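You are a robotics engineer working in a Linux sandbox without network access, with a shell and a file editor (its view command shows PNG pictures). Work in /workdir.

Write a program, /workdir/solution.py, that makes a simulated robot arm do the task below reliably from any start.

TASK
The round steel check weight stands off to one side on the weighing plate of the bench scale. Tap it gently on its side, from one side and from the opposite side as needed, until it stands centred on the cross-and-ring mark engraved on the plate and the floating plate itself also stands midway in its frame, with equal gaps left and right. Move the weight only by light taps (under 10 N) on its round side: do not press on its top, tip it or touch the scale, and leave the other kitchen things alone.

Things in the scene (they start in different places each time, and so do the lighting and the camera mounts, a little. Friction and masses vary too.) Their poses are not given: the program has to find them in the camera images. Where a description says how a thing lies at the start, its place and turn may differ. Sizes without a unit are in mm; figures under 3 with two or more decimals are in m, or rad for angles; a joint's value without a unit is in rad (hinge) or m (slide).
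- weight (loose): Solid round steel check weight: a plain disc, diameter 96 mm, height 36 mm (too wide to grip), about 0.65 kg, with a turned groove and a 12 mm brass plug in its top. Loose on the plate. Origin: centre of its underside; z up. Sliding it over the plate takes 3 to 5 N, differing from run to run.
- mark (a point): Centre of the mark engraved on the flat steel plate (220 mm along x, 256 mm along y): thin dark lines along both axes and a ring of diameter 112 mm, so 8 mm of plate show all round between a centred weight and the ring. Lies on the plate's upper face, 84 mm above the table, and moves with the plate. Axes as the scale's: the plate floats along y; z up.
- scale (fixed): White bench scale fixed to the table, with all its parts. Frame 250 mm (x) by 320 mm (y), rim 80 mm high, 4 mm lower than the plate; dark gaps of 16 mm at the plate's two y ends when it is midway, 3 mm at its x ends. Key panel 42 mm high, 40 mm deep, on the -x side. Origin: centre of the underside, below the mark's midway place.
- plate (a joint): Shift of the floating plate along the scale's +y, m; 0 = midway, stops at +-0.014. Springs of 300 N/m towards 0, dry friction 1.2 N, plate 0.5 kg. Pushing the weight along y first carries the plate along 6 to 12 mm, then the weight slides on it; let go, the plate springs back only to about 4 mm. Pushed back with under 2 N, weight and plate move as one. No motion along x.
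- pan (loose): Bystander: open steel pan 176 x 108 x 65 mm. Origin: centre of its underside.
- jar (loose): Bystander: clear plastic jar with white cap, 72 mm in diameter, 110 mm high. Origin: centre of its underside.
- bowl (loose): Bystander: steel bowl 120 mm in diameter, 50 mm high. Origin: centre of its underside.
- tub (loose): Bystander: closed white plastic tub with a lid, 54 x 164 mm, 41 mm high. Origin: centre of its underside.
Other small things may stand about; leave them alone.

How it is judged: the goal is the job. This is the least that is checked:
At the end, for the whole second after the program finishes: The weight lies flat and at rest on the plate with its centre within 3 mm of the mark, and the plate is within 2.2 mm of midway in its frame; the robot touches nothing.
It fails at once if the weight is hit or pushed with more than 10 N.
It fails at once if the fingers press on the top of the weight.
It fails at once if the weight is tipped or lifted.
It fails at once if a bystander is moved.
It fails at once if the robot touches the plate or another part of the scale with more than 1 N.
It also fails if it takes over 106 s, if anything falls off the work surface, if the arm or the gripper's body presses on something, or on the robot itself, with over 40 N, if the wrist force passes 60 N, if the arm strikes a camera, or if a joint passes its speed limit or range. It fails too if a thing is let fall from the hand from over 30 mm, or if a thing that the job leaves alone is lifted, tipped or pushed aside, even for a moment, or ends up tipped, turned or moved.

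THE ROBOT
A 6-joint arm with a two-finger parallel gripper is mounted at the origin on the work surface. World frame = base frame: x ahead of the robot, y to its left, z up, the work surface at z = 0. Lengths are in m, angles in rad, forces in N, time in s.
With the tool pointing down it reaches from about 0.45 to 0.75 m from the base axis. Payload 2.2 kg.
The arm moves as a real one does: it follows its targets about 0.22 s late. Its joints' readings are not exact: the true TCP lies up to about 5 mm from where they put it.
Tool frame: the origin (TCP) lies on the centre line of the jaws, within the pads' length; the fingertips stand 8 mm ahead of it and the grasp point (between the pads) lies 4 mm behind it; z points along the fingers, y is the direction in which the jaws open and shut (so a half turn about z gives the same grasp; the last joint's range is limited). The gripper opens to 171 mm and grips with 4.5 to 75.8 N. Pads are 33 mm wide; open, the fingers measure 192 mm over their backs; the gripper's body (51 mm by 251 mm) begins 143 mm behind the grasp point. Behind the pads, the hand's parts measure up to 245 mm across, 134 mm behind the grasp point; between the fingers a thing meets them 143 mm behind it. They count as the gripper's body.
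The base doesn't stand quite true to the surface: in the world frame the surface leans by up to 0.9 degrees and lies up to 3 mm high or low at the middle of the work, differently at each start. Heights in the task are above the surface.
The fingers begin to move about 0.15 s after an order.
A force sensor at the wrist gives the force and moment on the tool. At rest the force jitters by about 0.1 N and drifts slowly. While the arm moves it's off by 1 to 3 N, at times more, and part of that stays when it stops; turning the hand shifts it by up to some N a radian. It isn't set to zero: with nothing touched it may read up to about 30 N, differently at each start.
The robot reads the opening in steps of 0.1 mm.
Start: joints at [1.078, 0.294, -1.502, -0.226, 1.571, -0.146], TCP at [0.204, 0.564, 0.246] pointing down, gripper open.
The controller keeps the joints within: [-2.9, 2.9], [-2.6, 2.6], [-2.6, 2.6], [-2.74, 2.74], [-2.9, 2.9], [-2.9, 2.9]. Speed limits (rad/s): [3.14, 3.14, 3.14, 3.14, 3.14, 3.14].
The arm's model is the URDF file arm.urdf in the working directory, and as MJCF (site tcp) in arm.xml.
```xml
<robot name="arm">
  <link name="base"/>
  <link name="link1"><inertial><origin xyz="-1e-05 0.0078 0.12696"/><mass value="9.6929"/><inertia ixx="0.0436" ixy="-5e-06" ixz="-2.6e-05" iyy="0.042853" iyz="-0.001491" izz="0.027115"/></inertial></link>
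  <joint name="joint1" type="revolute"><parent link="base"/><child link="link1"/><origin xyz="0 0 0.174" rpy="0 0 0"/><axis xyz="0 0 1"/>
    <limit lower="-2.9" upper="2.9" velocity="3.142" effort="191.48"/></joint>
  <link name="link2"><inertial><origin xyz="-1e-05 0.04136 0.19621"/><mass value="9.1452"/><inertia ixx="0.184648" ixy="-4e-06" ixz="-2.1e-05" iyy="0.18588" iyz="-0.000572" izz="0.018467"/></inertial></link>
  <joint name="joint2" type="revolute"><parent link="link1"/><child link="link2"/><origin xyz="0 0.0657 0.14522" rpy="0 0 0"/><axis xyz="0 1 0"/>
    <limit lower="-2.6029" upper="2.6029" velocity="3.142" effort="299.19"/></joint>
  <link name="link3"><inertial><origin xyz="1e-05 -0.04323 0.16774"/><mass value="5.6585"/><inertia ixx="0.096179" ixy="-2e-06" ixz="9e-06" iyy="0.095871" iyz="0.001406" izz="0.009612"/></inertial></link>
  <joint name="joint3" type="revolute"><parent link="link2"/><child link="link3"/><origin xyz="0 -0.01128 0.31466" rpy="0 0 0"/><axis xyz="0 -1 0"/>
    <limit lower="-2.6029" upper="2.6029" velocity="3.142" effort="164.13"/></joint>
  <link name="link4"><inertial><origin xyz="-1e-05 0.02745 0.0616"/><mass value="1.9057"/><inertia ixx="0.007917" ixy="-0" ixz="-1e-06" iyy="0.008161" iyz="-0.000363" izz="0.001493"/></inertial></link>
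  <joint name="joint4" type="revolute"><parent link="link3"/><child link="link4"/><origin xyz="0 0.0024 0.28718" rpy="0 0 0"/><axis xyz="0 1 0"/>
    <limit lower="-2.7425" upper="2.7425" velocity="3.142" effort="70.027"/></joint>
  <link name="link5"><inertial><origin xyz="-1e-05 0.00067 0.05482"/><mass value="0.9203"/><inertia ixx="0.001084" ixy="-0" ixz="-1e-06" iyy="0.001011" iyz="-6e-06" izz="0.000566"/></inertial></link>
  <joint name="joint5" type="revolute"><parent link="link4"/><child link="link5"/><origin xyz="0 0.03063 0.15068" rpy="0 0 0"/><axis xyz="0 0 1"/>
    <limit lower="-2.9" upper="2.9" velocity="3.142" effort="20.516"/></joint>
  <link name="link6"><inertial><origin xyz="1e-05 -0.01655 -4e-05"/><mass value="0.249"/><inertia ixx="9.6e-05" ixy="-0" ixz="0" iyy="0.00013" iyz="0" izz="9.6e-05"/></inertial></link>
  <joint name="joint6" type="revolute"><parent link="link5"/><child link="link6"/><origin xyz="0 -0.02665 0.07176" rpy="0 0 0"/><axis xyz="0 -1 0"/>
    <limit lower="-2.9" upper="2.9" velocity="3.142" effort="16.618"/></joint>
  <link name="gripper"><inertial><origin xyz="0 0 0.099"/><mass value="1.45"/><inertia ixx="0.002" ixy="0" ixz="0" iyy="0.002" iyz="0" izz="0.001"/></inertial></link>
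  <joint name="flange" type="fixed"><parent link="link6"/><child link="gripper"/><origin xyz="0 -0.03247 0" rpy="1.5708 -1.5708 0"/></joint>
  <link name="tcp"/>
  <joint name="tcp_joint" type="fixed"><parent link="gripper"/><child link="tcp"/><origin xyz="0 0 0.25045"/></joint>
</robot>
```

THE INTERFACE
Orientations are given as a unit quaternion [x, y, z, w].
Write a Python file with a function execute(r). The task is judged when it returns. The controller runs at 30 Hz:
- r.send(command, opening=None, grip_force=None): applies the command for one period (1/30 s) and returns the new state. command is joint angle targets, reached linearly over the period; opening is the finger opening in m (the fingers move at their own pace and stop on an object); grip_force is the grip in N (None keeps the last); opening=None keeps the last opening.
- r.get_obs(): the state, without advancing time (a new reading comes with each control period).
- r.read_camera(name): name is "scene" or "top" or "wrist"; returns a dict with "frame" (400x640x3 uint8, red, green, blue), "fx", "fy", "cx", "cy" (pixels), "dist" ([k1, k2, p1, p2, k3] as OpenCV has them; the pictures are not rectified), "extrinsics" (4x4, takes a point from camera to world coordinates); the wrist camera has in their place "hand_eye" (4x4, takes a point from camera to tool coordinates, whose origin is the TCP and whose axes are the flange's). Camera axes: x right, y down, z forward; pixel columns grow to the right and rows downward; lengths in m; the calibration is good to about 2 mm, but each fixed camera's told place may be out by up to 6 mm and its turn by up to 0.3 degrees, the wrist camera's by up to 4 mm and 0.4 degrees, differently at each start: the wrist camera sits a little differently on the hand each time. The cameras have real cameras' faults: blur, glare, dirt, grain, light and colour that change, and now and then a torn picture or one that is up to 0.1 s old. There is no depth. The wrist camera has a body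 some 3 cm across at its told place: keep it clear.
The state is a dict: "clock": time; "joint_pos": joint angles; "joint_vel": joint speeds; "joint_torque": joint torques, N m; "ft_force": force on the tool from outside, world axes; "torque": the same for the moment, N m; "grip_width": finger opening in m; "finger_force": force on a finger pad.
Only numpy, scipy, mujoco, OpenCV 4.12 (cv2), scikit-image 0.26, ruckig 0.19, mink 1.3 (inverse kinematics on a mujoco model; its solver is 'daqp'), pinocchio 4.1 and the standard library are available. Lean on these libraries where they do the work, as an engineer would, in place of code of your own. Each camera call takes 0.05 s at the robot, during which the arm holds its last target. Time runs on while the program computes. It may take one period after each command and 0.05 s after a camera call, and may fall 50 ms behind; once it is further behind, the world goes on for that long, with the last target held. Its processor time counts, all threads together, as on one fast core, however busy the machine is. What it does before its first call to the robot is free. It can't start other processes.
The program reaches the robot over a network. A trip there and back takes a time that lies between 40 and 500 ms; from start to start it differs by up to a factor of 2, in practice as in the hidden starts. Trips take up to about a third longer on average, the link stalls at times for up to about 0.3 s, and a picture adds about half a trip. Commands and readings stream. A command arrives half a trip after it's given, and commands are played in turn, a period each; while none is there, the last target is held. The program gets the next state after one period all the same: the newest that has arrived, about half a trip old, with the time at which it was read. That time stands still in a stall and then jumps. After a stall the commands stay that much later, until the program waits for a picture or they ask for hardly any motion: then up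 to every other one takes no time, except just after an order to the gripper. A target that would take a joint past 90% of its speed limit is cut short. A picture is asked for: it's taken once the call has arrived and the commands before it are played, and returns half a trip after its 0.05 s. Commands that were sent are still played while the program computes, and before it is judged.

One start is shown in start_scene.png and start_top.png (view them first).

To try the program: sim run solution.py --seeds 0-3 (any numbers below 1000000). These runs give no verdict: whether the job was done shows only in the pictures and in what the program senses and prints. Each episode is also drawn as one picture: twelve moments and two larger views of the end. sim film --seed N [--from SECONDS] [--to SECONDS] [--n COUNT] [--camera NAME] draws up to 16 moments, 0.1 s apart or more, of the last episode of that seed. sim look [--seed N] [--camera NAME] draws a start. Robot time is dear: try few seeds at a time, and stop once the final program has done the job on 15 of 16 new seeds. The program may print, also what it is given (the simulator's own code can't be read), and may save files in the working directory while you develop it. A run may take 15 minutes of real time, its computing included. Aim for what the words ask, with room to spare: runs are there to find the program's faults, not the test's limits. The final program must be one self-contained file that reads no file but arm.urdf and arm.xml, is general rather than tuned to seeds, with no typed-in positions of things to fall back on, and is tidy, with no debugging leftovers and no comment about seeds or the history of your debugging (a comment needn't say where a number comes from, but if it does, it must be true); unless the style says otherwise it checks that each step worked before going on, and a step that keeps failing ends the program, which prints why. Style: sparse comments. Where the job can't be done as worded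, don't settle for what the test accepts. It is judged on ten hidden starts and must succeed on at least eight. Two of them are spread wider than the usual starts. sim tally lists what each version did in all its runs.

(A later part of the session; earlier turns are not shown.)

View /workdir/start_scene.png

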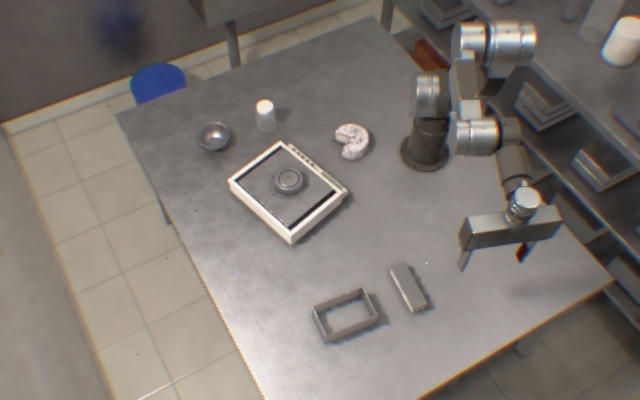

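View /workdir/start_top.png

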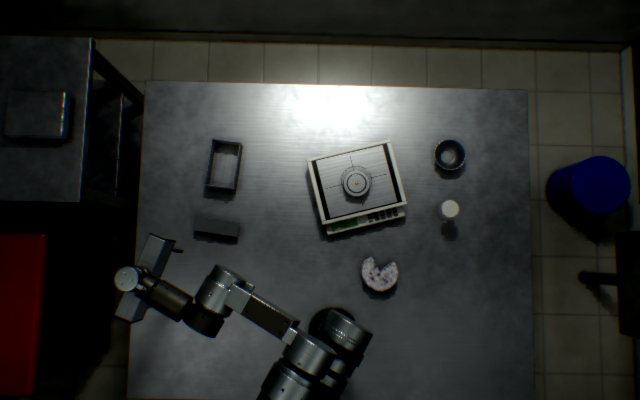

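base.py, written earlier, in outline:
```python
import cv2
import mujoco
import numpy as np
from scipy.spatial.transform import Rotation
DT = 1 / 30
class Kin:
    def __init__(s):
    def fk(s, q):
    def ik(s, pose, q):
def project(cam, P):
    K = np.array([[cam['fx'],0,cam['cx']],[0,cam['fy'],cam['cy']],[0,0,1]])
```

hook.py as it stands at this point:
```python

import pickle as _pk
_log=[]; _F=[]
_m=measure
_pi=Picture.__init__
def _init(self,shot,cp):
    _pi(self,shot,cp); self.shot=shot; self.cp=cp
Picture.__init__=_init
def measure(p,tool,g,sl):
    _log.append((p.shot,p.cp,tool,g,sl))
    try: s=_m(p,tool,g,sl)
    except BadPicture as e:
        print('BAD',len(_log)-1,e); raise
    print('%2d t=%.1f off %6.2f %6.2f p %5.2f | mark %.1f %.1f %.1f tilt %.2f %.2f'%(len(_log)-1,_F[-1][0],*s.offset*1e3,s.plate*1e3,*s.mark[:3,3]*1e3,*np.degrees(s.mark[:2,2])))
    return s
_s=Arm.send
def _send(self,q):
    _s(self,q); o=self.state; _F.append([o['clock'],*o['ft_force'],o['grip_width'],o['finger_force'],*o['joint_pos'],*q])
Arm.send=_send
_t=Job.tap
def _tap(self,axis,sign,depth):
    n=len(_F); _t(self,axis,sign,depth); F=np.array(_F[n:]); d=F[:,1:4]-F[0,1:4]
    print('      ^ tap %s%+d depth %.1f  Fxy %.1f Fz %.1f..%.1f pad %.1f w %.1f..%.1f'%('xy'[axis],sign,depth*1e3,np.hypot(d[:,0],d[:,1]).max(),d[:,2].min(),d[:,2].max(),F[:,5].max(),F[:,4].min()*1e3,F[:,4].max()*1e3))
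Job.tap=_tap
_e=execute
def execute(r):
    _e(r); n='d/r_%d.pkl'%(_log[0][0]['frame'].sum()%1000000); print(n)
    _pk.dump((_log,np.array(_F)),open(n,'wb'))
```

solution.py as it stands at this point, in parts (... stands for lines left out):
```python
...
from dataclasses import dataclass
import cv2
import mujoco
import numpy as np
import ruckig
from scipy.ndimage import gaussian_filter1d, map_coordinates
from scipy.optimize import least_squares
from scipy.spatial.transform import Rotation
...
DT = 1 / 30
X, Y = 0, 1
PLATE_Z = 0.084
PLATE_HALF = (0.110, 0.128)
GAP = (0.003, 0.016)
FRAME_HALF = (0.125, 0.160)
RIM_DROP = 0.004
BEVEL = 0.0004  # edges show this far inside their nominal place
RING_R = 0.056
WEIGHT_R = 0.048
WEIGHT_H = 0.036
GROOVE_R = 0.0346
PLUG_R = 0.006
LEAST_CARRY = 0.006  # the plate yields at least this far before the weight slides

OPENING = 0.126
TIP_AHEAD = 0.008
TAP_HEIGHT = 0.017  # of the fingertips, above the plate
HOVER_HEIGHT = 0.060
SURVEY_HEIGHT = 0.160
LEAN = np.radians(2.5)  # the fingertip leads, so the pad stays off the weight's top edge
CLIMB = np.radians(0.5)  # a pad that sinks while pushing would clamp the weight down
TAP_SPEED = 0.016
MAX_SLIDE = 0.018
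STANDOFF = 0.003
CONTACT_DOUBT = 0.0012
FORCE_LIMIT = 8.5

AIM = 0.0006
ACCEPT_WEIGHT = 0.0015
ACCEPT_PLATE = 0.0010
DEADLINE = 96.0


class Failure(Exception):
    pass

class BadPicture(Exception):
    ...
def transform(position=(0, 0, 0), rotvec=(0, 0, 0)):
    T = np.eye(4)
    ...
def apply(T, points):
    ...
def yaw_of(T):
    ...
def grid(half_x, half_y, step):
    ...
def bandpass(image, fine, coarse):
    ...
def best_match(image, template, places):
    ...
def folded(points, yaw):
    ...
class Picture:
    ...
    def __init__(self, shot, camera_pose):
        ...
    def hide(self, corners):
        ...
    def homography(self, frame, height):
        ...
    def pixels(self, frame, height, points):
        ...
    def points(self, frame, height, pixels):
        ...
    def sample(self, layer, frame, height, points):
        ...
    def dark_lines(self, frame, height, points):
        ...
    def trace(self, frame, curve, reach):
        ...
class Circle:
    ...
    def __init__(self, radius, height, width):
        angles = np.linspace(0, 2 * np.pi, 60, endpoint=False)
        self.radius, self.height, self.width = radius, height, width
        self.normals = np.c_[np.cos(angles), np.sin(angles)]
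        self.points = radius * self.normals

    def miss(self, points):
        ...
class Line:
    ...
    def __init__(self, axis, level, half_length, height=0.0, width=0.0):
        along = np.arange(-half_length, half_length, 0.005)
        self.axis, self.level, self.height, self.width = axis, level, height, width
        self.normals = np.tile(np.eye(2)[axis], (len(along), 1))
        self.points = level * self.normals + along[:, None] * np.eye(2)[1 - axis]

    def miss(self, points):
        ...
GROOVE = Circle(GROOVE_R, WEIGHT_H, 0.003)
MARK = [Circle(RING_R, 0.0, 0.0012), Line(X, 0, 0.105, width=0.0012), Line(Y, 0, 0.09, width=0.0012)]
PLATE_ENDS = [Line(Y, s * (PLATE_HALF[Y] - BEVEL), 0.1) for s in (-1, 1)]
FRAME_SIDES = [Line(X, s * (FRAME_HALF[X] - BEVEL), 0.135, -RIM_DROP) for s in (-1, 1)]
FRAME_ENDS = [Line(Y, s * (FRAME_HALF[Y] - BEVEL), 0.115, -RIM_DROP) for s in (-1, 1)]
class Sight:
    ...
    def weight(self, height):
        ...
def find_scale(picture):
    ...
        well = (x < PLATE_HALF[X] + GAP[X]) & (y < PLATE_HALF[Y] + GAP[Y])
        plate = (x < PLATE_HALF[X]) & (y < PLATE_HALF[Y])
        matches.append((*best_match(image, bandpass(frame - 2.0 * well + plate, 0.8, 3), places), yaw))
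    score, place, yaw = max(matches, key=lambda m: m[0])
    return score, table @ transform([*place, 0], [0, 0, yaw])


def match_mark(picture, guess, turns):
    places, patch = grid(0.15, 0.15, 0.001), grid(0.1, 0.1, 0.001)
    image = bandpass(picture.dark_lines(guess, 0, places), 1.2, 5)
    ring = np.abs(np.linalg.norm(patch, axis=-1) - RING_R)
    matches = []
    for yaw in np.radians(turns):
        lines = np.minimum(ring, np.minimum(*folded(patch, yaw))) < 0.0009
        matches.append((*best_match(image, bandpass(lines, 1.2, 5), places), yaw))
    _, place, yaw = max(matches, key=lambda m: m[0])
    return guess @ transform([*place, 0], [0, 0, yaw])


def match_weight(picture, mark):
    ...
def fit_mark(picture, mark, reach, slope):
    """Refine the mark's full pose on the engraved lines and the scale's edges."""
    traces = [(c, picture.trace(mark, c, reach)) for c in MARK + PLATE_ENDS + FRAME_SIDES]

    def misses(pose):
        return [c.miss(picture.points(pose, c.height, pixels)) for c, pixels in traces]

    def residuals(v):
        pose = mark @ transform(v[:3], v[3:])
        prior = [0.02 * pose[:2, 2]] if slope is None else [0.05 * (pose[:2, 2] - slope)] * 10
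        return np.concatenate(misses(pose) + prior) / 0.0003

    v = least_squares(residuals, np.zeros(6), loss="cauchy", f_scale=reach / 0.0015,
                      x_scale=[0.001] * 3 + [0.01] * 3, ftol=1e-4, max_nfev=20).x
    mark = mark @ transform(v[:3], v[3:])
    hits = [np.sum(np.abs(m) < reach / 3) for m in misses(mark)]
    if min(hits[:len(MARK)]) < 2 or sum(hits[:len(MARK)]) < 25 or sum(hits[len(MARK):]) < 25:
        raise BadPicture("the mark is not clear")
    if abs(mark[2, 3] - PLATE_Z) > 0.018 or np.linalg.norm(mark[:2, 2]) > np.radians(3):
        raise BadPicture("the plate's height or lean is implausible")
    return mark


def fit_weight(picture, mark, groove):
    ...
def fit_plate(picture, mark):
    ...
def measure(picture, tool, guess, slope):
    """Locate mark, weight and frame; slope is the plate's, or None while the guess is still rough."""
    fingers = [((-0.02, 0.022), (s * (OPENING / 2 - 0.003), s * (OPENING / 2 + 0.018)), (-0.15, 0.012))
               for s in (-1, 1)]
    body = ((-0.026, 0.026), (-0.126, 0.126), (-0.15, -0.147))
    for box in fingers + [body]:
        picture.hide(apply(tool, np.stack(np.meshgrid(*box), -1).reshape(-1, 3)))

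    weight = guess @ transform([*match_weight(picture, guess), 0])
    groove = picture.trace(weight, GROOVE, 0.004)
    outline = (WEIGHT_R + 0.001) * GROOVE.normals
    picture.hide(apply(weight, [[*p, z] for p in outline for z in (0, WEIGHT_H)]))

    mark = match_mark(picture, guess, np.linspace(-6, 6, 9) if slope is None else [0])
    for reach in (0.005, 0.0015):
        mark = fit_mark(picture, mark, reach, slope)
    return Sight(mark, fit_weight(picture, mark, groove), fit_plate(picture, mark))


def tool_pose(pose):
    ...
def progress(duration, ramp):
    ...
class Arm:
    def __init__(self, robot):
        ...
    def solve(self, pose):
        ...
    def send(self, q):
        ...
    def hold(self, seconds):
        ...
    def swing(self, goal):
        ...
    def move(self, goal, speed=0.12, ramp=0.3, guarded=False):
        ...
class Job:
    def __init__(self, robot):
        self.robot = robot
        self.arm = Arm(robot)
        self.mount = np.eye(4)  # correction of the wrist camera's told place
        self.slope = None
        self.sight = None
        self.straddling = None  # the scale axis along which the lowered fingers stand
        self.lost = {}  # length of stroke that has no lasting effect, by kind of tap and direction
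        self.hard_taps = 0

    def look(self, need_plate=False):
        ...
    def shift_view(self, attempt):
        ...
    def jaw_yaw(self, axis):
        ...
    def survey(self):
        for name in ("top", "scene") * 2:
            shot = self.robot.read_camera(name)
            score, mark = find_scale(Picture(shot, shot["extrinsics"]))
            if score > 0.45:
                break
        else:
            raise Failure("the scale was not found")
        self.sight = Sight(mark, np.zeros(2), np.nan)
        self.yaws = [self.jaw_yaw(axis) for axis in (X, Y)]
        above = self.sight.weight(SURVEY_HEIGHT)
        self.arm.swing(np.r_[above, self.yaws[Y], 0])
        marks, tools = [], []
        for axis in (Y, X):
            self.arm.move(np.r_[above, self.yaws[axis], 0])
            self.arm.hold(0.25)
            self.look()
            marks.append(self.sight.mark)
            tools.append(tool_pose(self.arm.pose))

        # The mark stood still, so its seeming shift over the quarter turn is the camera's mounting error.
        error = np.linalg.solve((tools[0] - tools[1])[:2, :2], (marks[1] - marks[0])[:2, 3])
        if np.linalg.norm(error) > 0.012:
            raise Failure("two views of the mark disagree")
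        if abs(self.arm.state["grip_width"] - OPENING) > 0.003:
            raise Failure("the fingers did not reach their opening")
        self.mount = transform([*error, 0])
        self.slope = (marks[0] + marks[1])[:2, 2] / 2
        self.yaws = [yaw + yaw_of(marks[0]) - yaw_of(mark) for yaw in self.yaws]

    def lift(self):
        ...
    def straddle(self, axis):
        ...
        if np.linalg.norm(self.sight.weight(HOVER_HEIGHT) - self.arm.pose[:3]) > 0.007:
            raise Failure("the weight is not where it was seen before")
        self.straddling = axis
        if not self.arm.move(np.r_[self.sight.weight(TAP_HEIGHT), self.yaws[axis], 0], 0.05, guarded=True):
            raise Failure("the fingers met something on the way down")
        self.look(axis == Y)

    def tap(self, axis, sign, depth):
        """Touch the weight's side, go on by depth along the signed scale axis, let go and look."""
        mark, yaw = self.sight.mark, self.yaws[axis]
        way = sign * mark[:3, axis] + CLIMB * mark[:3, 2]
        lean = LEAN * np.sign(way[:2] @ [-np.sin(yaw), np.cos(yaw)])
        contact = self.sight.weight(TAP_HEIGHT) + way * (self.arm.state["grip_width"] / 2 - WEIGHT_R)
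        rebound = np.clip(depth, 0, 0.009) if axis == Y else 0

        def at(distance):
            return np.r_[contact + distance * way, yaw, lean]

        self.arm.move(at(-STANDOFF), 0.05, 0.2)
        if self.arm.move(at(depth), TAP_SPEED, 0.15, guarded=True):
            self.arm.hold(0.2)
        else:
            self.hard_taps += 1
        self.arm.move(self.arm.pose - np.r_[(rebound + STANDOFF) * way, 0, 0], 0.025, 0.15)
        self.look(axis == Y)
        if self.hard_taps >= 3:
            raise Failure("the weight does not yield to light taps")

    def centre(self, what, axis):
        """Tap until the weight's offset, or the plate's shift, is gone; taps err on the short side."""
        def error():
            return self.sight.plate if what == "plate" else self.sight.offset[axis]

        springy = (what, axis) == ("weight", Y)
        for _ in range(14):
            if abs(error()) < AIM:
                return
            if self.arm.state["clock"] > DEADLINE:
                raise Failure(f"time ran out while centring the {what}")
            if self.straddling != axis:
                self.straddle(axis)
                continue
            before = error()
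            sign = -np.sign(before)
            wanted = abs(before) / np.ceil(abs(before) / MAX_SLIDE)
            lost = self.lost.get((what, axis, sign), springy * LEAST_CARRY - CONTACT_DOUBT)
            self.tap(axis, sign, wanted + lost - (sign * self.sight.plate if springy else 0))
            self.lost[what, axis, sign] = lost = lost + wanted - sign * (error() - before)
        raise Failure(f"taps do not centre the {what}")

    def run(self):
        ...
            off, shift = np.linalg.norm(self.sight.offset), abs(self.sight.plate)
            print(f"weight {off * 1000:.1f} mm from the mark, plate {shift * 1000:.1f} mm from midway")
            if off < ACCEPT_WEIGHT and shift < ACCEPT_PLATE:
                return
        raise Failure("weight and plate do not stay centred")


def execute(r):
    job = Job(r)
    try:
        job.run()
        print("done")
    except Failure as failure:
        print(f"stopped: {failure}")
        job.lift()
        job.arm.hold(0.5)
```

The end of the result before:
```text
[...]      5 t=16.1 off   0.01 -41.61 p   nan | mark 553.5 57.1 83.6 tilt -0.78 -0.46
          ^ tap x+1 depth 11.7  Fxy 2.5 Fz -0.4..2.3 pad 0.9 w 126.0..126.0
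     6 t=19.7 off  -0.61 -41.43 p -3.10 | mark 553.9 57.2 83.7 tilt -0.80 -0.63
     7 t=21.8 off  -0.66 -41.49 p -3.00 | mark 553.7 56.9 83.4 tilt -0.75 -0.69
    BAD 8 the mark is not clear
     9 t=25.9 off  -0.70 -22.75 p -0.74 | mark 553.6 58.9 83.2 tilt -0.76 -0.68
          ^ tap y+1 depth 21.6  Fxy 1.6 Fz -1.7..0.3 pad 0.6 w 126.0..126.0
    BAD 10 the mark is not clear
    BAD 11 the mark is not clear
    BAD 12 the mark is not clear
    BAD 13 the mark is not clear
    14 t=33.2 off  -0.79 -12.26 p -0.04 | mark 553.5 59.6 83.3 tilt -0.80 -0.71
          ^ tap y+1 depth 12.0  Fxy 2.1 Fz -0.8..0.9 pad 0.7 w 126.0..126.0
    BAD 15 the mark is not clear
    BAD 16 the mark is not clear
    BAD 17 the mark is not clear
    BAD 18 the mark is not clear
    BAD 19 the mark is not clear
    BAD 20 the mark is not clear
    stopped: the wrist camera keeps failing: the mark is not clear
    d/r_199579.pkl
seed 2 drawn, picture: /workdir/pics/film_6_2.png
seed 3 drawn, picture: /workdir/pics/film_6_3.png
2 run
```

```bash
cd /workdir; cat > t2.py <<'E'
from solution import *
import pickle,sys
ot=Picture.trace; tr=[]
def t(self,f,c,r):
    p=ot(self,f,c,r); tr.append((self,c,r,p)); return p
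Picture.trace=t
ims=[]
for a in sys.argv[1:]:
    f,ii=a.split(':'); L,F=pickle.load(open(f'd/r_{f}.pkl','rb'))
    for i in map(int,ii.split(',')):
        shot,cp,tool,g,sl=L[i]; P=Picture(shot,cp); tr.clear()
        try: s=measure(P,tool,g,sl); print(i,s.offset*1e3,s.plate*1e3)
        except BadPicture as e: print(i,e)
        print([len(x[3]) for x in tr])
        im=cv2.undistort(shot['frame'],P.K,shot['dist'])[...,::-1].copy()
        cv2.drawContours(im,cv2.findContours(P.hidden,cv2.RETR_LIST,1)[0],-1,(255,0,0))
        for _,c,r,px in tr:
            for u in px: cv2.circle(im,tuple(np.round(u).astype(int)),1,(0,0,255) if r==.005 else (0,255,0),-1)
        ims.append(im)
while len(ims)%3: ims.append(ims[0]*0)
cv2.imwrite('m.png',np.vstack([np.hstack(ims[i:i+3]) for i in range(0,len(ims),3)]))
E
python3 t2.py 858353:2,3 199579:5,8,14,15
```

View /workdir/m.png

```text
2 [31.41106891 53.06645779] 0.30936063474976855
[60, 16, 11, 9, 0, 40, 25, 23, 20, 12, 10, 0, 40, 26, 24, 0, 46]
3 the mark is not clear
[60, 1, 4, 8, 0, 40, 24, 15]
5 [ 5.05744704e-03 -4.16132790e+01] nan
[60, 37, 19, 23, 0, 0, 32, 27, 38, 19, 25, 0, 0, 33, 27, 0, 0]
8 the mark is not clear
[60, 19, 3, 10, 18, 25, 0, 54, 22, 4, 10, 18, 25, 0, 53]
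14 [ -0.78708808 -12.2589847 ] -0.0449090924027674
[60, 18, 3, 10, 20, 24, 0, 50, 24, 4, 10, 20, 25, 0, 49, 26, 28]
15 the mark is not clear
[60, 24, 3, 8, 20, 21, 0, 54, 28, 3, 8, 21, 22, 0, 54]
```

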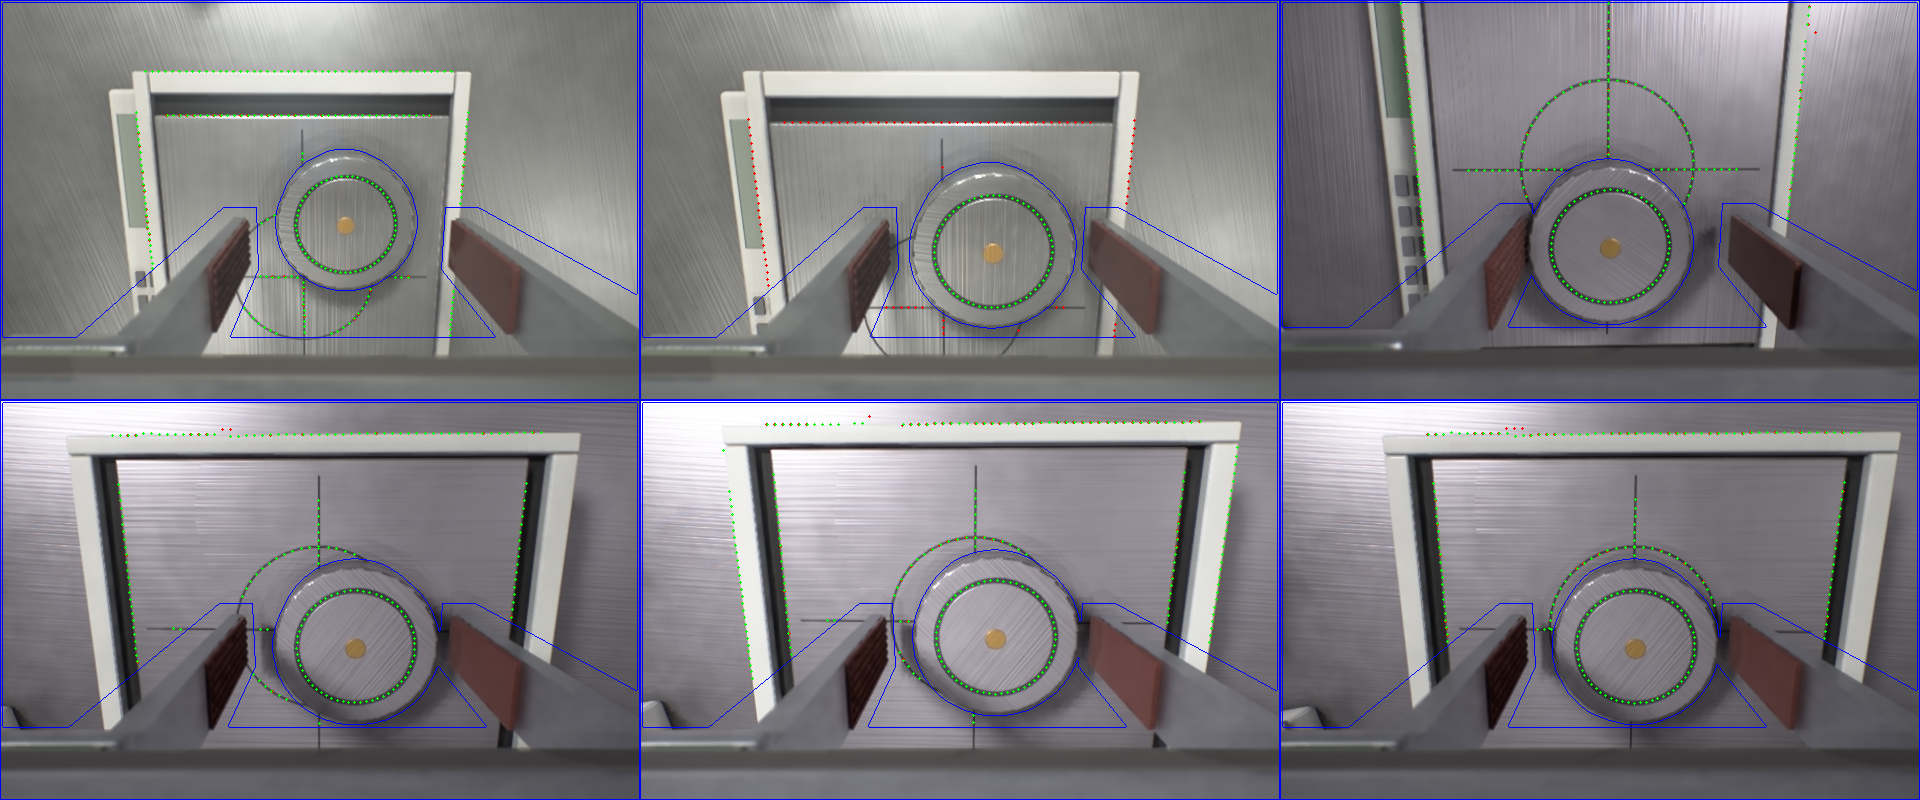

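```bash
cd /workdir; cat > pl.py <<'E'
import pickle,sys,numpy as np,cv2
from base import Kin
L,F=pickle.load(open(f'd/r_{sys.argv[1]}.pkl','rb')); a,b=map(float,sys.argv[2:4]); F=F[(F[:,0]>a)&(F[:,0]<b)]
k=Kin(); P=np.array([k.fk(f[6:12])[:3,3] for f in F]);C=np.array([k.fk(f[12:18])[:3,3] for f in F])
im=np.full((1000,1800,3),255,np.uint8); x=(F[:,0]-a)/(b-a)*1800
def pl(y,c): cv2.polylines(im,[np.c_[x,y].astype(np.int32)],False,c,1,cv2.LINE_AA)
for n in range(-5,6): pl(x*0+250-n*45,(220,)*3)
for t in range(int(a)+1,int(b)+1): cv2.putText(im,str(t),(int((t-a)/(b-a)*1800),500),0,.4,0)
for i,c in enumerate([(0,0,255),(0,160,0),(255,0,0)]):
    pl(250-(F[:,1+i]-F[:5,1+i].mean())*45,c); s=4e3 if i<2 else 1e5; pl(750-(P[:,i]-P[0,i])*s,c)
pl(750-(C[:,2]-P[0,2])*1e5,(255,200,0)); pl(250-F[:,5]*45,0)
cv2.imwrite('m.png',im)
E
python3 pl.py 199579 10.3 39; sim film --seed 3 --from 22.5 --to 26 --n 12 --camera wrist
```

View /workdir/m.png

```text
picture: /workdir/pics/part_0_3.png
```

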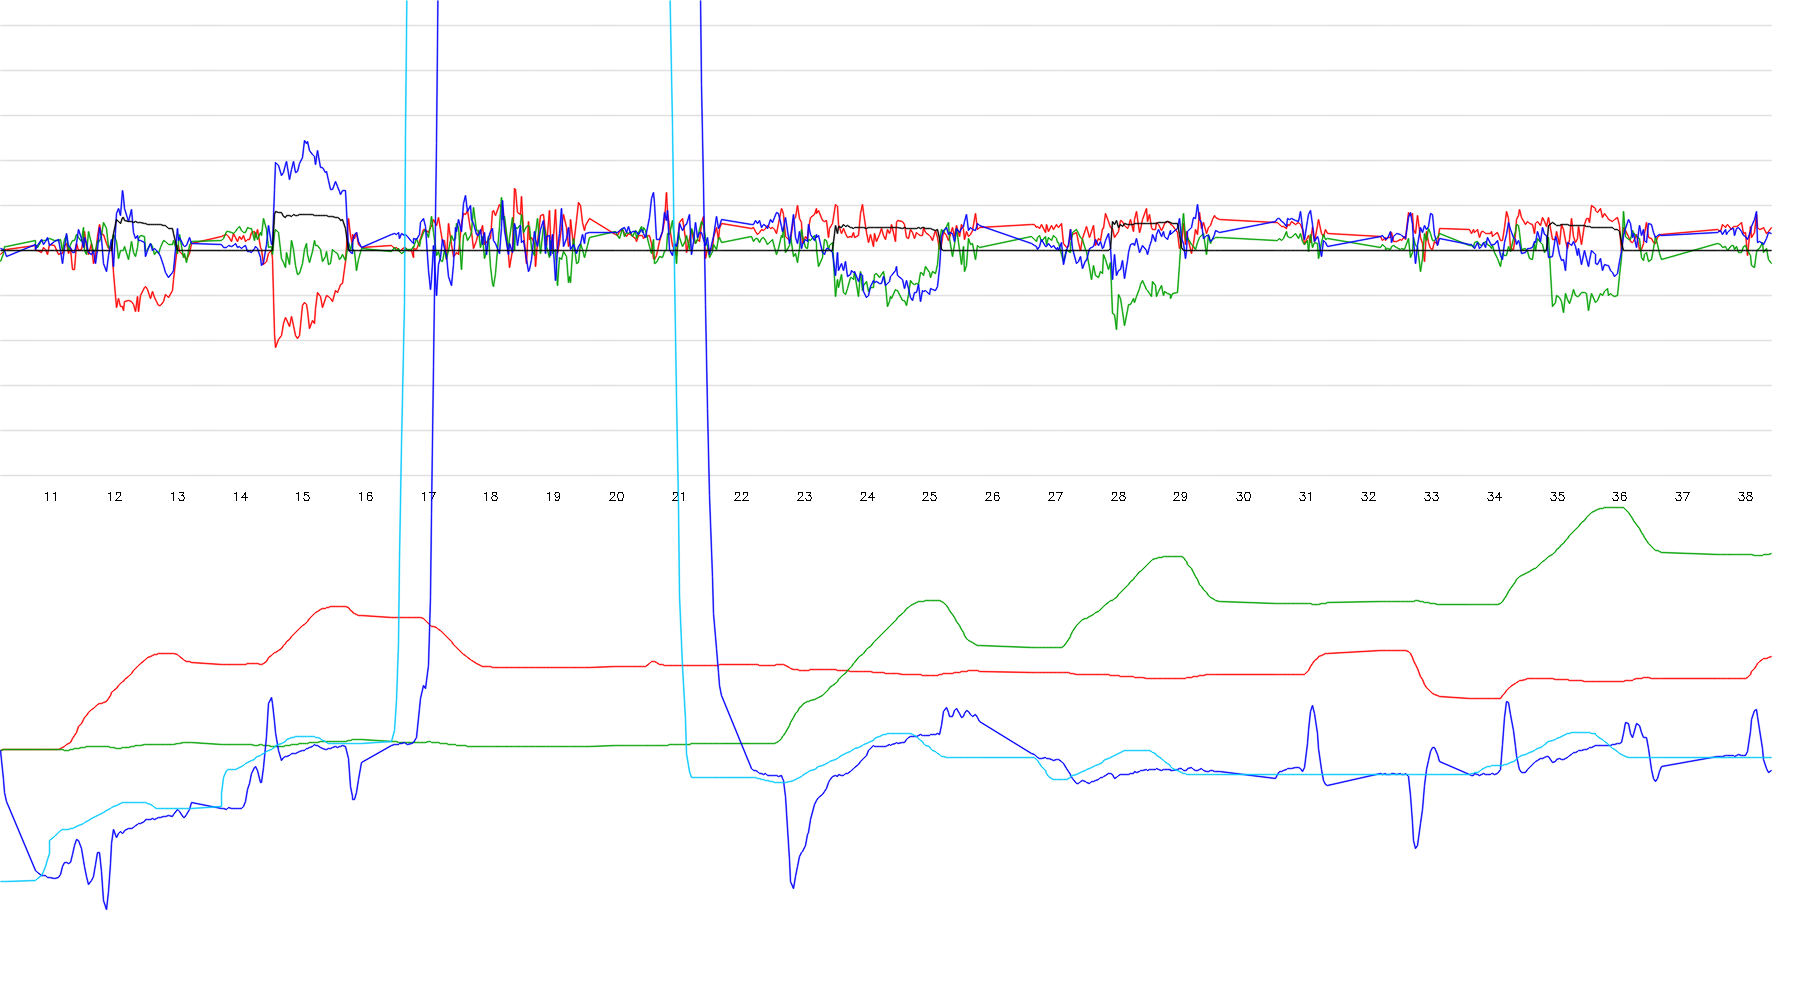

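```bash
cd /workdir; python3 - <<'E'
s=open('solution.py').read()
def rep(a,b):
    global s
    assert s.count(a)==1,a
    s=s.replace(a,b)
def between(a,b,new):
    global s
    i=s.index(a); j=s.index(b,i); s=s[:i]+new+s[j:]
rep("LEAST_CARRY = 0.006  # the plate yields at least this far before the weight slides\n","")
rep("CLIMB = np.radians(0.5)  # a pad that sinks while pushing would clamp the weight down\n",
"CLIMB = np.radians(1.0)  # a rising pad cannot wedge the sliding weight against the plate\nSINK = np.radians(4.0)  # a sinking pad helps the weight take the plate along\n")
rep("ACCEPT_WEIGHT =","LEAVE = 0.0010  # an error below this is not worth lowering the fingers for\nACCEPT_WEIGHT =")
rep("ACCEPT_PLATE = 0.0010","ACCEPT_PLATE = 0.0012")
rep("PLUG_R = 0.006\n","PLUG_R = 0.006\nPLATE_STAYS = 0.003  # a plate at rest nearer to midway than this has not sprung back\n")
rep("AIM = 0.0006","NOISE = 0.0004\nAIM = 0.0006")
rep('''def match_mark(picture, guess, turns):
    places, patch = grid(0.15, 0.15, 0.001), grid(0.1, 0.1, 0.001)''','''def match_mark(picture, guess, reach, turns):
    places, patch = grid(0.1 + reach[X], 0.1 + reach[Y], 0.001), grid(0.1, 0.1, 0.001)''')
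between("    hits = [np.sum(","    if abs(mark[2, 3]",'''    hits = [np.abs(m) < reach / 3 for m in misses(mark)]
    support = sum(c.support * hit.sum() for (c, _), hit in zip(traces, hits))
    engraved = np.concatenate(hits[:len(MARK)]).sum()
    if support.min() < 15 or engraved < 6 or np.concatenate(hits).mean() < 0.65:
        raise BadPicture("the mark is not clear")
''')
rep("        self.points = radius * self.normals\n","        self.points = radius * self.normals\n        self.support = np.full(2, 0.5)\n")
rep("        self.normals = np.tile(np.eye(2)[axis], (len(along), 1))","        self.support = np.eye(2)[axis]\n        self.normals = np.tile(self.support, (len(along), 1))")
between("    mark = match_mark(picture, guess, np.l","        mark = fit_mark",'''    if slope is None:
        mark = match_mark(picture, guess, (0.05, 0.05), np.linspace(-6, 6, 9))
    else:
        mark = match_mark(picture, guess, (0.002, 0.010), [0])
    for reach in (0.005, 0.0015):
''')
rep("        self.slope = (marks","        self.sight.mark = transform(tools[1][:3, :2] @ error) @ marks[1]\n        self.slope = (marks")
rep("        self.lost = {}  # length of stroke that has no lasting effect, by kind of tap and direction\n",
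'''        # Learnt for each direction: stroke used up before contact, and plate shift at which the weight slides.
        self.slack = {(axis, sign): -CONTACT_DOUBT for axis in (X, Y) for sign in (-1, 1)}
        self.carry = {}
''')
rep("def tap(self, axis, sign, depth):","def tap(self, axis, sign, depth, climb):")
rep("+ CLIMB * mark","+ climb * mark")
rep("        self.arm.move(at(-STANDOFF), 0.05, 0.2)\n","        self.arm.move(at(-STANDOFF), 0.04, 0.2)\n        self.arm.hold(0.15)\n")
between("    def centre(self","def execute",'''    def error(self, what, axis):
        return self.sight.plate if what == "plate" else self.sight.offset[axis]

    def correct(self, what, axis):
        """One tap against the error, sized by what earlier taps did."""
        before, error = self.sight, self.error(what, axis)
        sign = -1 if error > 0 else 1
        depth = abs(error) / np.ceil(abs(error) / MAX_SLIDE) + self.slack[axis, sign]
        carry = self.carry.get(sign, self.carry.get(-sign, 0) / 2)
        if (what, axis) == ("weight", Y):
            depth += max(carry - sign * before.plate, 0)
        self.tap(axis, sign, depth, CLIMB if what == "weight" else -SINK)

        slid = sign * (self.sight.offset - before.offset)[axis]
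        if axis == X:
            self.slack[X, sign] = depth - slid
            return
        start, end = sign * before.plate, sign * self.sight.plate
        if end < PLATE_STAYS or depth - slid < CONTACT_DOUBT:
            self.slack[Y, sign] = depth - slid - (end - start)
        peak = start + depth - slid - self.slack[Y, sign]
        if slid > NOISE:
            self.carry[sign] = peak if peak > start + NOISE else min(carry, peak)
        elif what == "weight" and peak > start + NOISE:
            self.carry[sign] = peak + AIM

    def centre(self, what, axis):
        for _ in range(14):
            if abs(self.error(what, axis)) < (AIM if self.straddling == axis else LEAVE):
                return
            if what == "plate" and abs(self.sight.offset[Y]) > LEAVE:
                return  # the weight has slipped on the plate; the next round sees to it first
            if self.arm.state["clock"] > DEADLINE:
                raise Failure(f"time ran out while centring the {what}")
            if self.straddling == axis:
                self.correct(what, axis)
            else:
                self.straddle(axis)
        raise Failure(f"taps do not centre the {what}")

    def centred(self):
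        return np.linalg.norm(self.sight.offset) < ACCEPT_WEIGHT and abs(self.sight.plate) < ACCEPT_PLATE

    def run(self):
        self.survey()
        for _ in range(5):
            self.centre("weight", X)
            self.straddle(Y)
            self.centre("weight", Y)
            self.centre("plate", Y)
            if self.centred():
                self.lift()
                self.look(need_plate=True)
                if self.centred():
                    return
        raise Failure("weight and plate do not stay centred")


''')
rep('''        print("done")''','''        print(f"done: weight {np.linalg.norm(job.sight.offset) * 1000:.1f} mm from the mark, "
              f"plate {abs(job.sight.plate) * 1000:.1f} mm from midway")''')
open('solution.py','w').write(s)
h=open('hook.py').read().replace("sign,depth)","sign,depth,cl)");open('hook.py','w').write(h)
E
python3 t2.py 858353:3,4,6,8 199579:5,8,14,15,17,19; cat solution.py hook.py > dev.py; sim run dev.py --seeds 0-2
```

```text
3 [31.56059018 52.94296648] 0.37345117291212593
[60, 1, 4, 8, 0, 40, 24, 15, 3, 5, 9, 0, 40, 24, 17, 0, 46]
4 [31.54721928 52.95187922] 0.37383628806349695
[60, 1, 5, 9, 0, 40, 24, 15, 4, 5, 9, 0, 40, 24, 17, 0, 46]
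6 [31.60339332 53.23929435] 0.11113678635040769
[60, 1, 4, 7, 0, 40, 22, 13, 2, 4, 9, 0, 40, 23, 14, 0, 46]
8 [31.54565132 53.21457436] 0.16457578823191465
[60, 2, 5, 8, 0, 40, 25, 16, 5, 6, 8, 0, 40, 25, 17, 0, 46]
5 [ 5.05744704e-03 -4.16132790e+01] nan
[60, 37, 19, 23, 0, 0, 32, 27, 38, 19, 25, 0, 0, 33, 27, 0, 0]
8 [ -0.70107397 -22.81524536] -0.694396299928789
[60, 19, 3, 10, 18, 25, 0, 54, 22, 4, 10, 18, 25, 0, 53, 24, 31]
14 [ -0.78708808 -12.2589847 ] -0.0449090924027674
[60, 18, 3, 10, 20, 24, 0, 50, 24, 4, 10, 20, 25, 0, 49, 26, 28]
15 [-0.88252057  0.16114005] 0.00875320178470972
[60, 24, 3, 8, 20, 21, 0, 54, 28, 3, 8, 21, 22, 0, 54, 26, 27]
17 [-1.01928521  0.16865213] -0.03530829033264113
[60, 25, 3, 8, 19, 20, 0, 40, 29, 3, 8, 19, 21, 0, 40, 25, 23]
19 [-0.86972305  0.1400714 ] -0.005772653576104565
[60, 22, 3, 9, 21, 22, 0, 53, 28, 3, 9, 22, 23, 0, 54, 28, 28]
seed 0: ran (42.14 s)
  peaks (forces smoothed over 0.04 s; joint_speed as a share of its limit): {'wrist_N': 2.46, 'joint_speed': 0.38}
  printed:
     0 t=3.0 off   3.22 -41.67 p  2.53 | mark 610.9 -27.6 86.5 tilt 0.12 -1.65
     1 t=5.8 off   3.75 -42.01 p  1.89 | mark 613.0 -32.8 86.6 tilt 0.34 -1.18
     2 t=7.9 off   3.73 -42.03 p   nan | mark 614.7 -29.6 86.3 tilt 0.48 -1.16
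     3 t=9.9 off   3.69 -42.17 p   nan | mark 615.1 -29.7 86.5 tilt 0.48 -1.03
     4 t=12.5 off   2.16 -42.12 p   nan | mark 615.3 -29.9 86.7 tilt 0.49 -1.04
          ^ tap x-1 depth 2.5  Fxy 1.6 Fz -1.7..0.9 pad 0.6 w 126.0..126.0
     5 t=14.9 off   0.21 -42.18 p   nan | mark 615.3 -29.9 86.6 tilt 0.51 -1.03
          ^ tap x-1 depth 3.1  Fxy 1.2 Fz -1.4..0.8 pad 0.9 w 126.0..126.0
     6 t=18.4 off  -0.29 -42.03 p  2.24 | mark 614.4 -29.8 86.1 tilt 0.19 -1.32
     7 t=20.4 off  -0.30 -42.08 p  2.24 | mark 614.2 -30.2 86.2 tilt 0.17 -1.28
     8 t=24.0 off  -0.50 -30.47 p  2.24 | mark 614.4 -30.5 86.5 tilt 0.20 -1.30
          ^ tap y+1 depth 12.8  Fxy 2.2 Fz -0.5..2.3 pad 0.8 w 126.0..126.0
     9 t=27.9 off  -0.54 -15.13 p  2.32 | mark 614.2 -30.8 86.2 tilt 0.20 -1.31
          ^ tap y+1 depth 16.5  Fxy 2.0 Fz -1.1..1.1 pad 0.8 w 126.0..126.0
    10 t=31.7 off  -0.55  -0.44 p  2.28 | mark 614.2 -30.7 86.0 tilt 0.16 -1.30
          ^ tap y+1 depth 16.2  Fxy 1.8 Fz -1.7..0.7 pad 0.8 w 126.0..126.0
    11 t=34.5 off  -0.57  -0.47 p  0.68 | mark 613.8 -31.8 86.1 tilt 0.16 -1.32
          ^ tap y-1 depth 1.1  Fxy 1.3 Fz -0.7..0.9 pad 0.5 w 126.0..126.0
    12 t=36.6 off  -0.58  -0.50 p  0.66 | mark 613.8 -31.7 86.1 tilt 0.16 -1.32
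          ^ tap y-1 depth 0.1  Fxy 0.9 Fz -0.6..0.0 pad 0.5 w 126.0..126.0
    13 t=38.7 off  -0.59  -0.93 p  0.48 | mark 613.7 -31.9 86.1 tilt 0.15 -1.33
          ^ tap y-1 depth 0.7  Fxy 1.1 Fz -1.4..0.5 pad 0.5 w 126.0..126.0
    14 t=40.4 off  -0.50  -0.99 p  0.47 | mark 613.8 -31.7 86.3 tilt 0.19 -1.31
    done: weight 1.1 mm from the mark, plate 0.5 mm from midway
    d/r_904965.pkl
seed 1: ran (51.49 s, 0.05 s of it while the program computed)
  peaks (forces smoothed over 0.04 s; joint_speed as a share of its limit): {'wrist_N': 2.06, 'joint_speed': 0.38}
  printed:
     0 t=2.8 off   3.30 -18.21 p -1.37 | mark 575.8 152.7 82.2 tilt 1.01 -0.25
     1 t=5.7 off   3.75 -18.22 p -1.55 | mark 581.6 155.7 82.2 tilt 0.62 -0.18
     2 t=7.8 off   3.56 -17.89 p -1.46 | mark 580.2 150.4 82.6 tilt 0.91 -0.53
     3 t=10.0 off   2.60 -19.12 p   nan | mark 580.7 150.6 83.8 tilt 1.70 0.86
    BAD 4 the mark is not clear
    BAD 5 the mark is not clear
    BAD 6 the mark is not clear
    BAD 7 the mark is not clear
     8 t=16.0 off   2.13 -17.78 p   nan | mark 580.4 150.4 83.1 tilt 0.87 -0.63
          ^ tap x-1 depth 1.4  Fxy 1.4 Fz -1.3..0.8 pad 0.6 w 126.0..126.0
     9 t=18.6 off  -0.62 -17.75 p   nan | mark 580.6 150.5 82.8 tilt 0.89 -0.46
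          ^ tap x-1 depth 3.1  Fxy 2.0 Fz -1.3..0.6 pad 0.6 w 126.0..126.0
    10 t=21.3 off  -0.63 -17.73 p   nan | mark 580.5 149.9 83.0 tilt 0.86 -0.47
          ^ tap x+1 depth -0.6  Fxy 1.1 Fz -0.7..0.6 pad 0.0 w 126.0..126.0
    11 t=23.5 off  -0.66 -17.80 p   nan | mark 580.5 150.0 83.0 tilt 0.87 -0.47
          ^ tap x+1 depth 0.1  Fxy 0.7 Fz -0.1..0.6 pad 0.0 w 126.0..126.0
    12 t=25.6 off  -1.19 -19.27 p   nan | mark 580.7 150.3 84.3 tilt 1.77 1.00
          ^ tap x+1 depth 0.7  Fxy 1.9 Fz -0.6..1.6 pad 0.9 w 126.0..126.0
    13 t=28.0 off   0.40 -19.21 p   nan | mark 580.7 150.4 84.1 tilt 1.72 0.97
          ^ tap x+1 depth 2.5  Fxy 2.4 Fz -0.4..1.9 pad 1.0 w 126.0..126.0
    14 t=31.5 off   1.07 -18.20 p -1.52 | mark 580.3 150.8 82.3 tilt 0.85 -0.18
    15 t=33.7 off   1.01 -18.16 p -1.60 | mark 580.3 150.5 82.3 tilt 0.84 -0.19
    16 t=37.2 off   0.94 -11.59 p  1.02 | mark 579.7 152.8 82.5 tilt 0.85 -0.19
          ^ tap y+1 depth 9.5  Fxy 1.6 Fz -0.5..1.6 pad 0.8 w 126.0..126.0
    17 t=40.7 off   0.75   0.08 p  1.06 | mark 579.9 152.6 82.3 tilt 0.82 -0.23
          ^ tap y+1 depth 11.9  Fxy 1.7 Fz -1.3..0.6 pad 0.7 w 126.0..126.0
    18 t=43.4 off   0.86   0.10 p  0.99 | mark 579.4 152.9 82.3 tilt 0.88 -0.24
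          ^ tap y-1 depth -0.1  Fxy 1.1 Fz -0.8..0.6 pad 0.0 w 126.0..126.0
    19 t=45.6 off   0.86   0.08 p  1.00 | mark 579.6 152.9 82.7 tilt 0.86 -0.22
          ^ tap y-1 depth 0.8  Fxy 0.5 Fz -0.3..1.1 pad 0.3 w 126.0..126.0
    20 t=47.9 off   0.85   0.04 p  0.05 | mark 579.7 152.2 82.3 tilt 0.86 -0.23
          ^ tap y-1 depth 1.8  Fxy 1.6 Fz -0.2..1.3 pad 0.6 w 126.0..126.0
    21 t=49.7 off   0.89  -0.00 p  0.13 | mark 580.0 152.3 82.6 tilt 0.83 -0.23
    done: weight 0.9 mm from the mark, plate 0.1 mm from midway
    d/r_364904.pkl
seed 2: ran (49.85 s, 0.06 s of it while the program computed)
  peaks (forces smoothed over 0.04 s; joint_speed as a share of its limit): {'wrist_N': 1.97, 'joint_speed': 0.38}
  printed:
     0 t=3.0 off  31.64  53.97 p  0.42 | mark 568.2 52.3 82.3 tilt -0.50 -0.87
     1 t=5.8 off  31.47  53.70 p  0.31 | mark 572.9 47.5 82.0 tilt -0.38 -0.93
     2 t=8.1 off  31.42  53.01 p  0.38 | mark 572.5 52.2 81.5 tilt -0.26 -0.80
     3 t=10.2 off  31.58  52.98 p  0.42 | mark 572.1 51.8 81.2 tilt -0.34 -0.91
     4 t=13.7 off  16.84  53.41 p  0.03 | mark 572.2 51.3 82.6 tilt -0.35 -0.35
          ^ tap x-1 depth 14.6  Fxy 1.5 Fz -1.2..1.1 pad 0.8 w 126.0..126.0
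     5 t=16.8 off   0.15  53.25 p  0.13 | mark 572.2 51.4 82.8 tilt -0.32 -0.25
          ^ tap x-1 depth 16.7  Fxy 1.0 Fz -0.8..0.5 pad 0.8 w 126.0..126.0
     6 t=20.4 off   0.08  54.20 p  0.94 | mark 572.5 52.1 82.7 tilt -0.34 -1.06
     7 t=22.5 off   0.13  54.25 p   nan | mark 572.4 51.8 82.3 tilt -0.33 -1.02
     8 t=22.5 off   0.09  54.25 p   nan | mark 572.6 51.8 82.5 tilt -0.33 -1.02
     9 t=24.2 off   0.05  54.25 p   nan | mark 572.7 51.7 82.6 tilt -0.34 -1.02
    10 t=24.2 off   0.08  54.26 p   nan | mark 572.6 51.8 82.6 tilt -0.35 -1.02
    11 t=25.9 off   0.12  54.25 p   nan | mark 572.4 51.9 82.6 tilt -0.35 -1.01
    12 t=25.9 off   0.12  54.25 p  1.12 | mark 572.5 51.8 82.6 tilt -0.34 -1.01
    13 t=30.1 off   0.07  41.76 p  0.82 | mark 572.7 51.9 82.3 tilt -0.35 -0.96
          ^ tap y-1 depth 13.5  Fxy 1.9 Fz -1.1..0.7 pad 0.7 w 126.0..126.0
    14 t=33.8 off  -0.11  28.25 p  0.83 | mark 572.7 51.8 82.1 tilt -0.32 -0.97
          ^ tap y-1 depth 14.6  Fxy 1.7 Fz -1.0..0.4 pad 0.6 w 126.0..126.0
    15 t=37.6 off  -0.28  13.90 p  0.83 | mark 572.8 51.7 81.9 tilt -0.36 -0.92
          ^ tap y-1 depth 15.2  Fxy 1.9 Fz -1.0..0.7 pad 0.6 w 126.0..126.0
    16 t=41.4 off  -0.51  -0.27 p  0.80 | mark 573.0 51.9 81.8 tilt -0.29 -0.85
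          ^ tap y-1 depth 14.8  Fxy 1.6 Fz -1.3..0.6 pad 0.6 w 126.0..126.0
    17 t=44.0 off  -0.55  -0.31 p  0.76 | mark 573.0 52.0 81.7 tilt -0.28 -0.84
          ^ tap y-1 depth 1.4  Fxy 1.3 Fz -0.3..0.8 pad 0.5 w 126.0..126.0
    18 t=46.3 off  -0.56  -1.17 p  0.79 | mark 573.0 52.1 81.6 tilt -0.29 -0.85
          ^ tap y-1 depth 2.1  Fxy 1.1 Fz -0.8..0.7 pad 0.5 w 126.0..126.0
    19 t=48.1 off  -0.44  -1.21 p  0.78 | mark 573.2 52.0 82.2 tilt -0.37 -0.86
    done: weight 1.3 mm from the mark, plate 0.8 mm from midway
    d/r_858353.pkl
seed 0 drawn, picture: /workdir/pics/film_9_0.png
seed 1 drawn, picture: /workdir/pics/film_9_1.png
seed 2 drawn, picture: /workdir/pics/film_9_2.png
3 run
```

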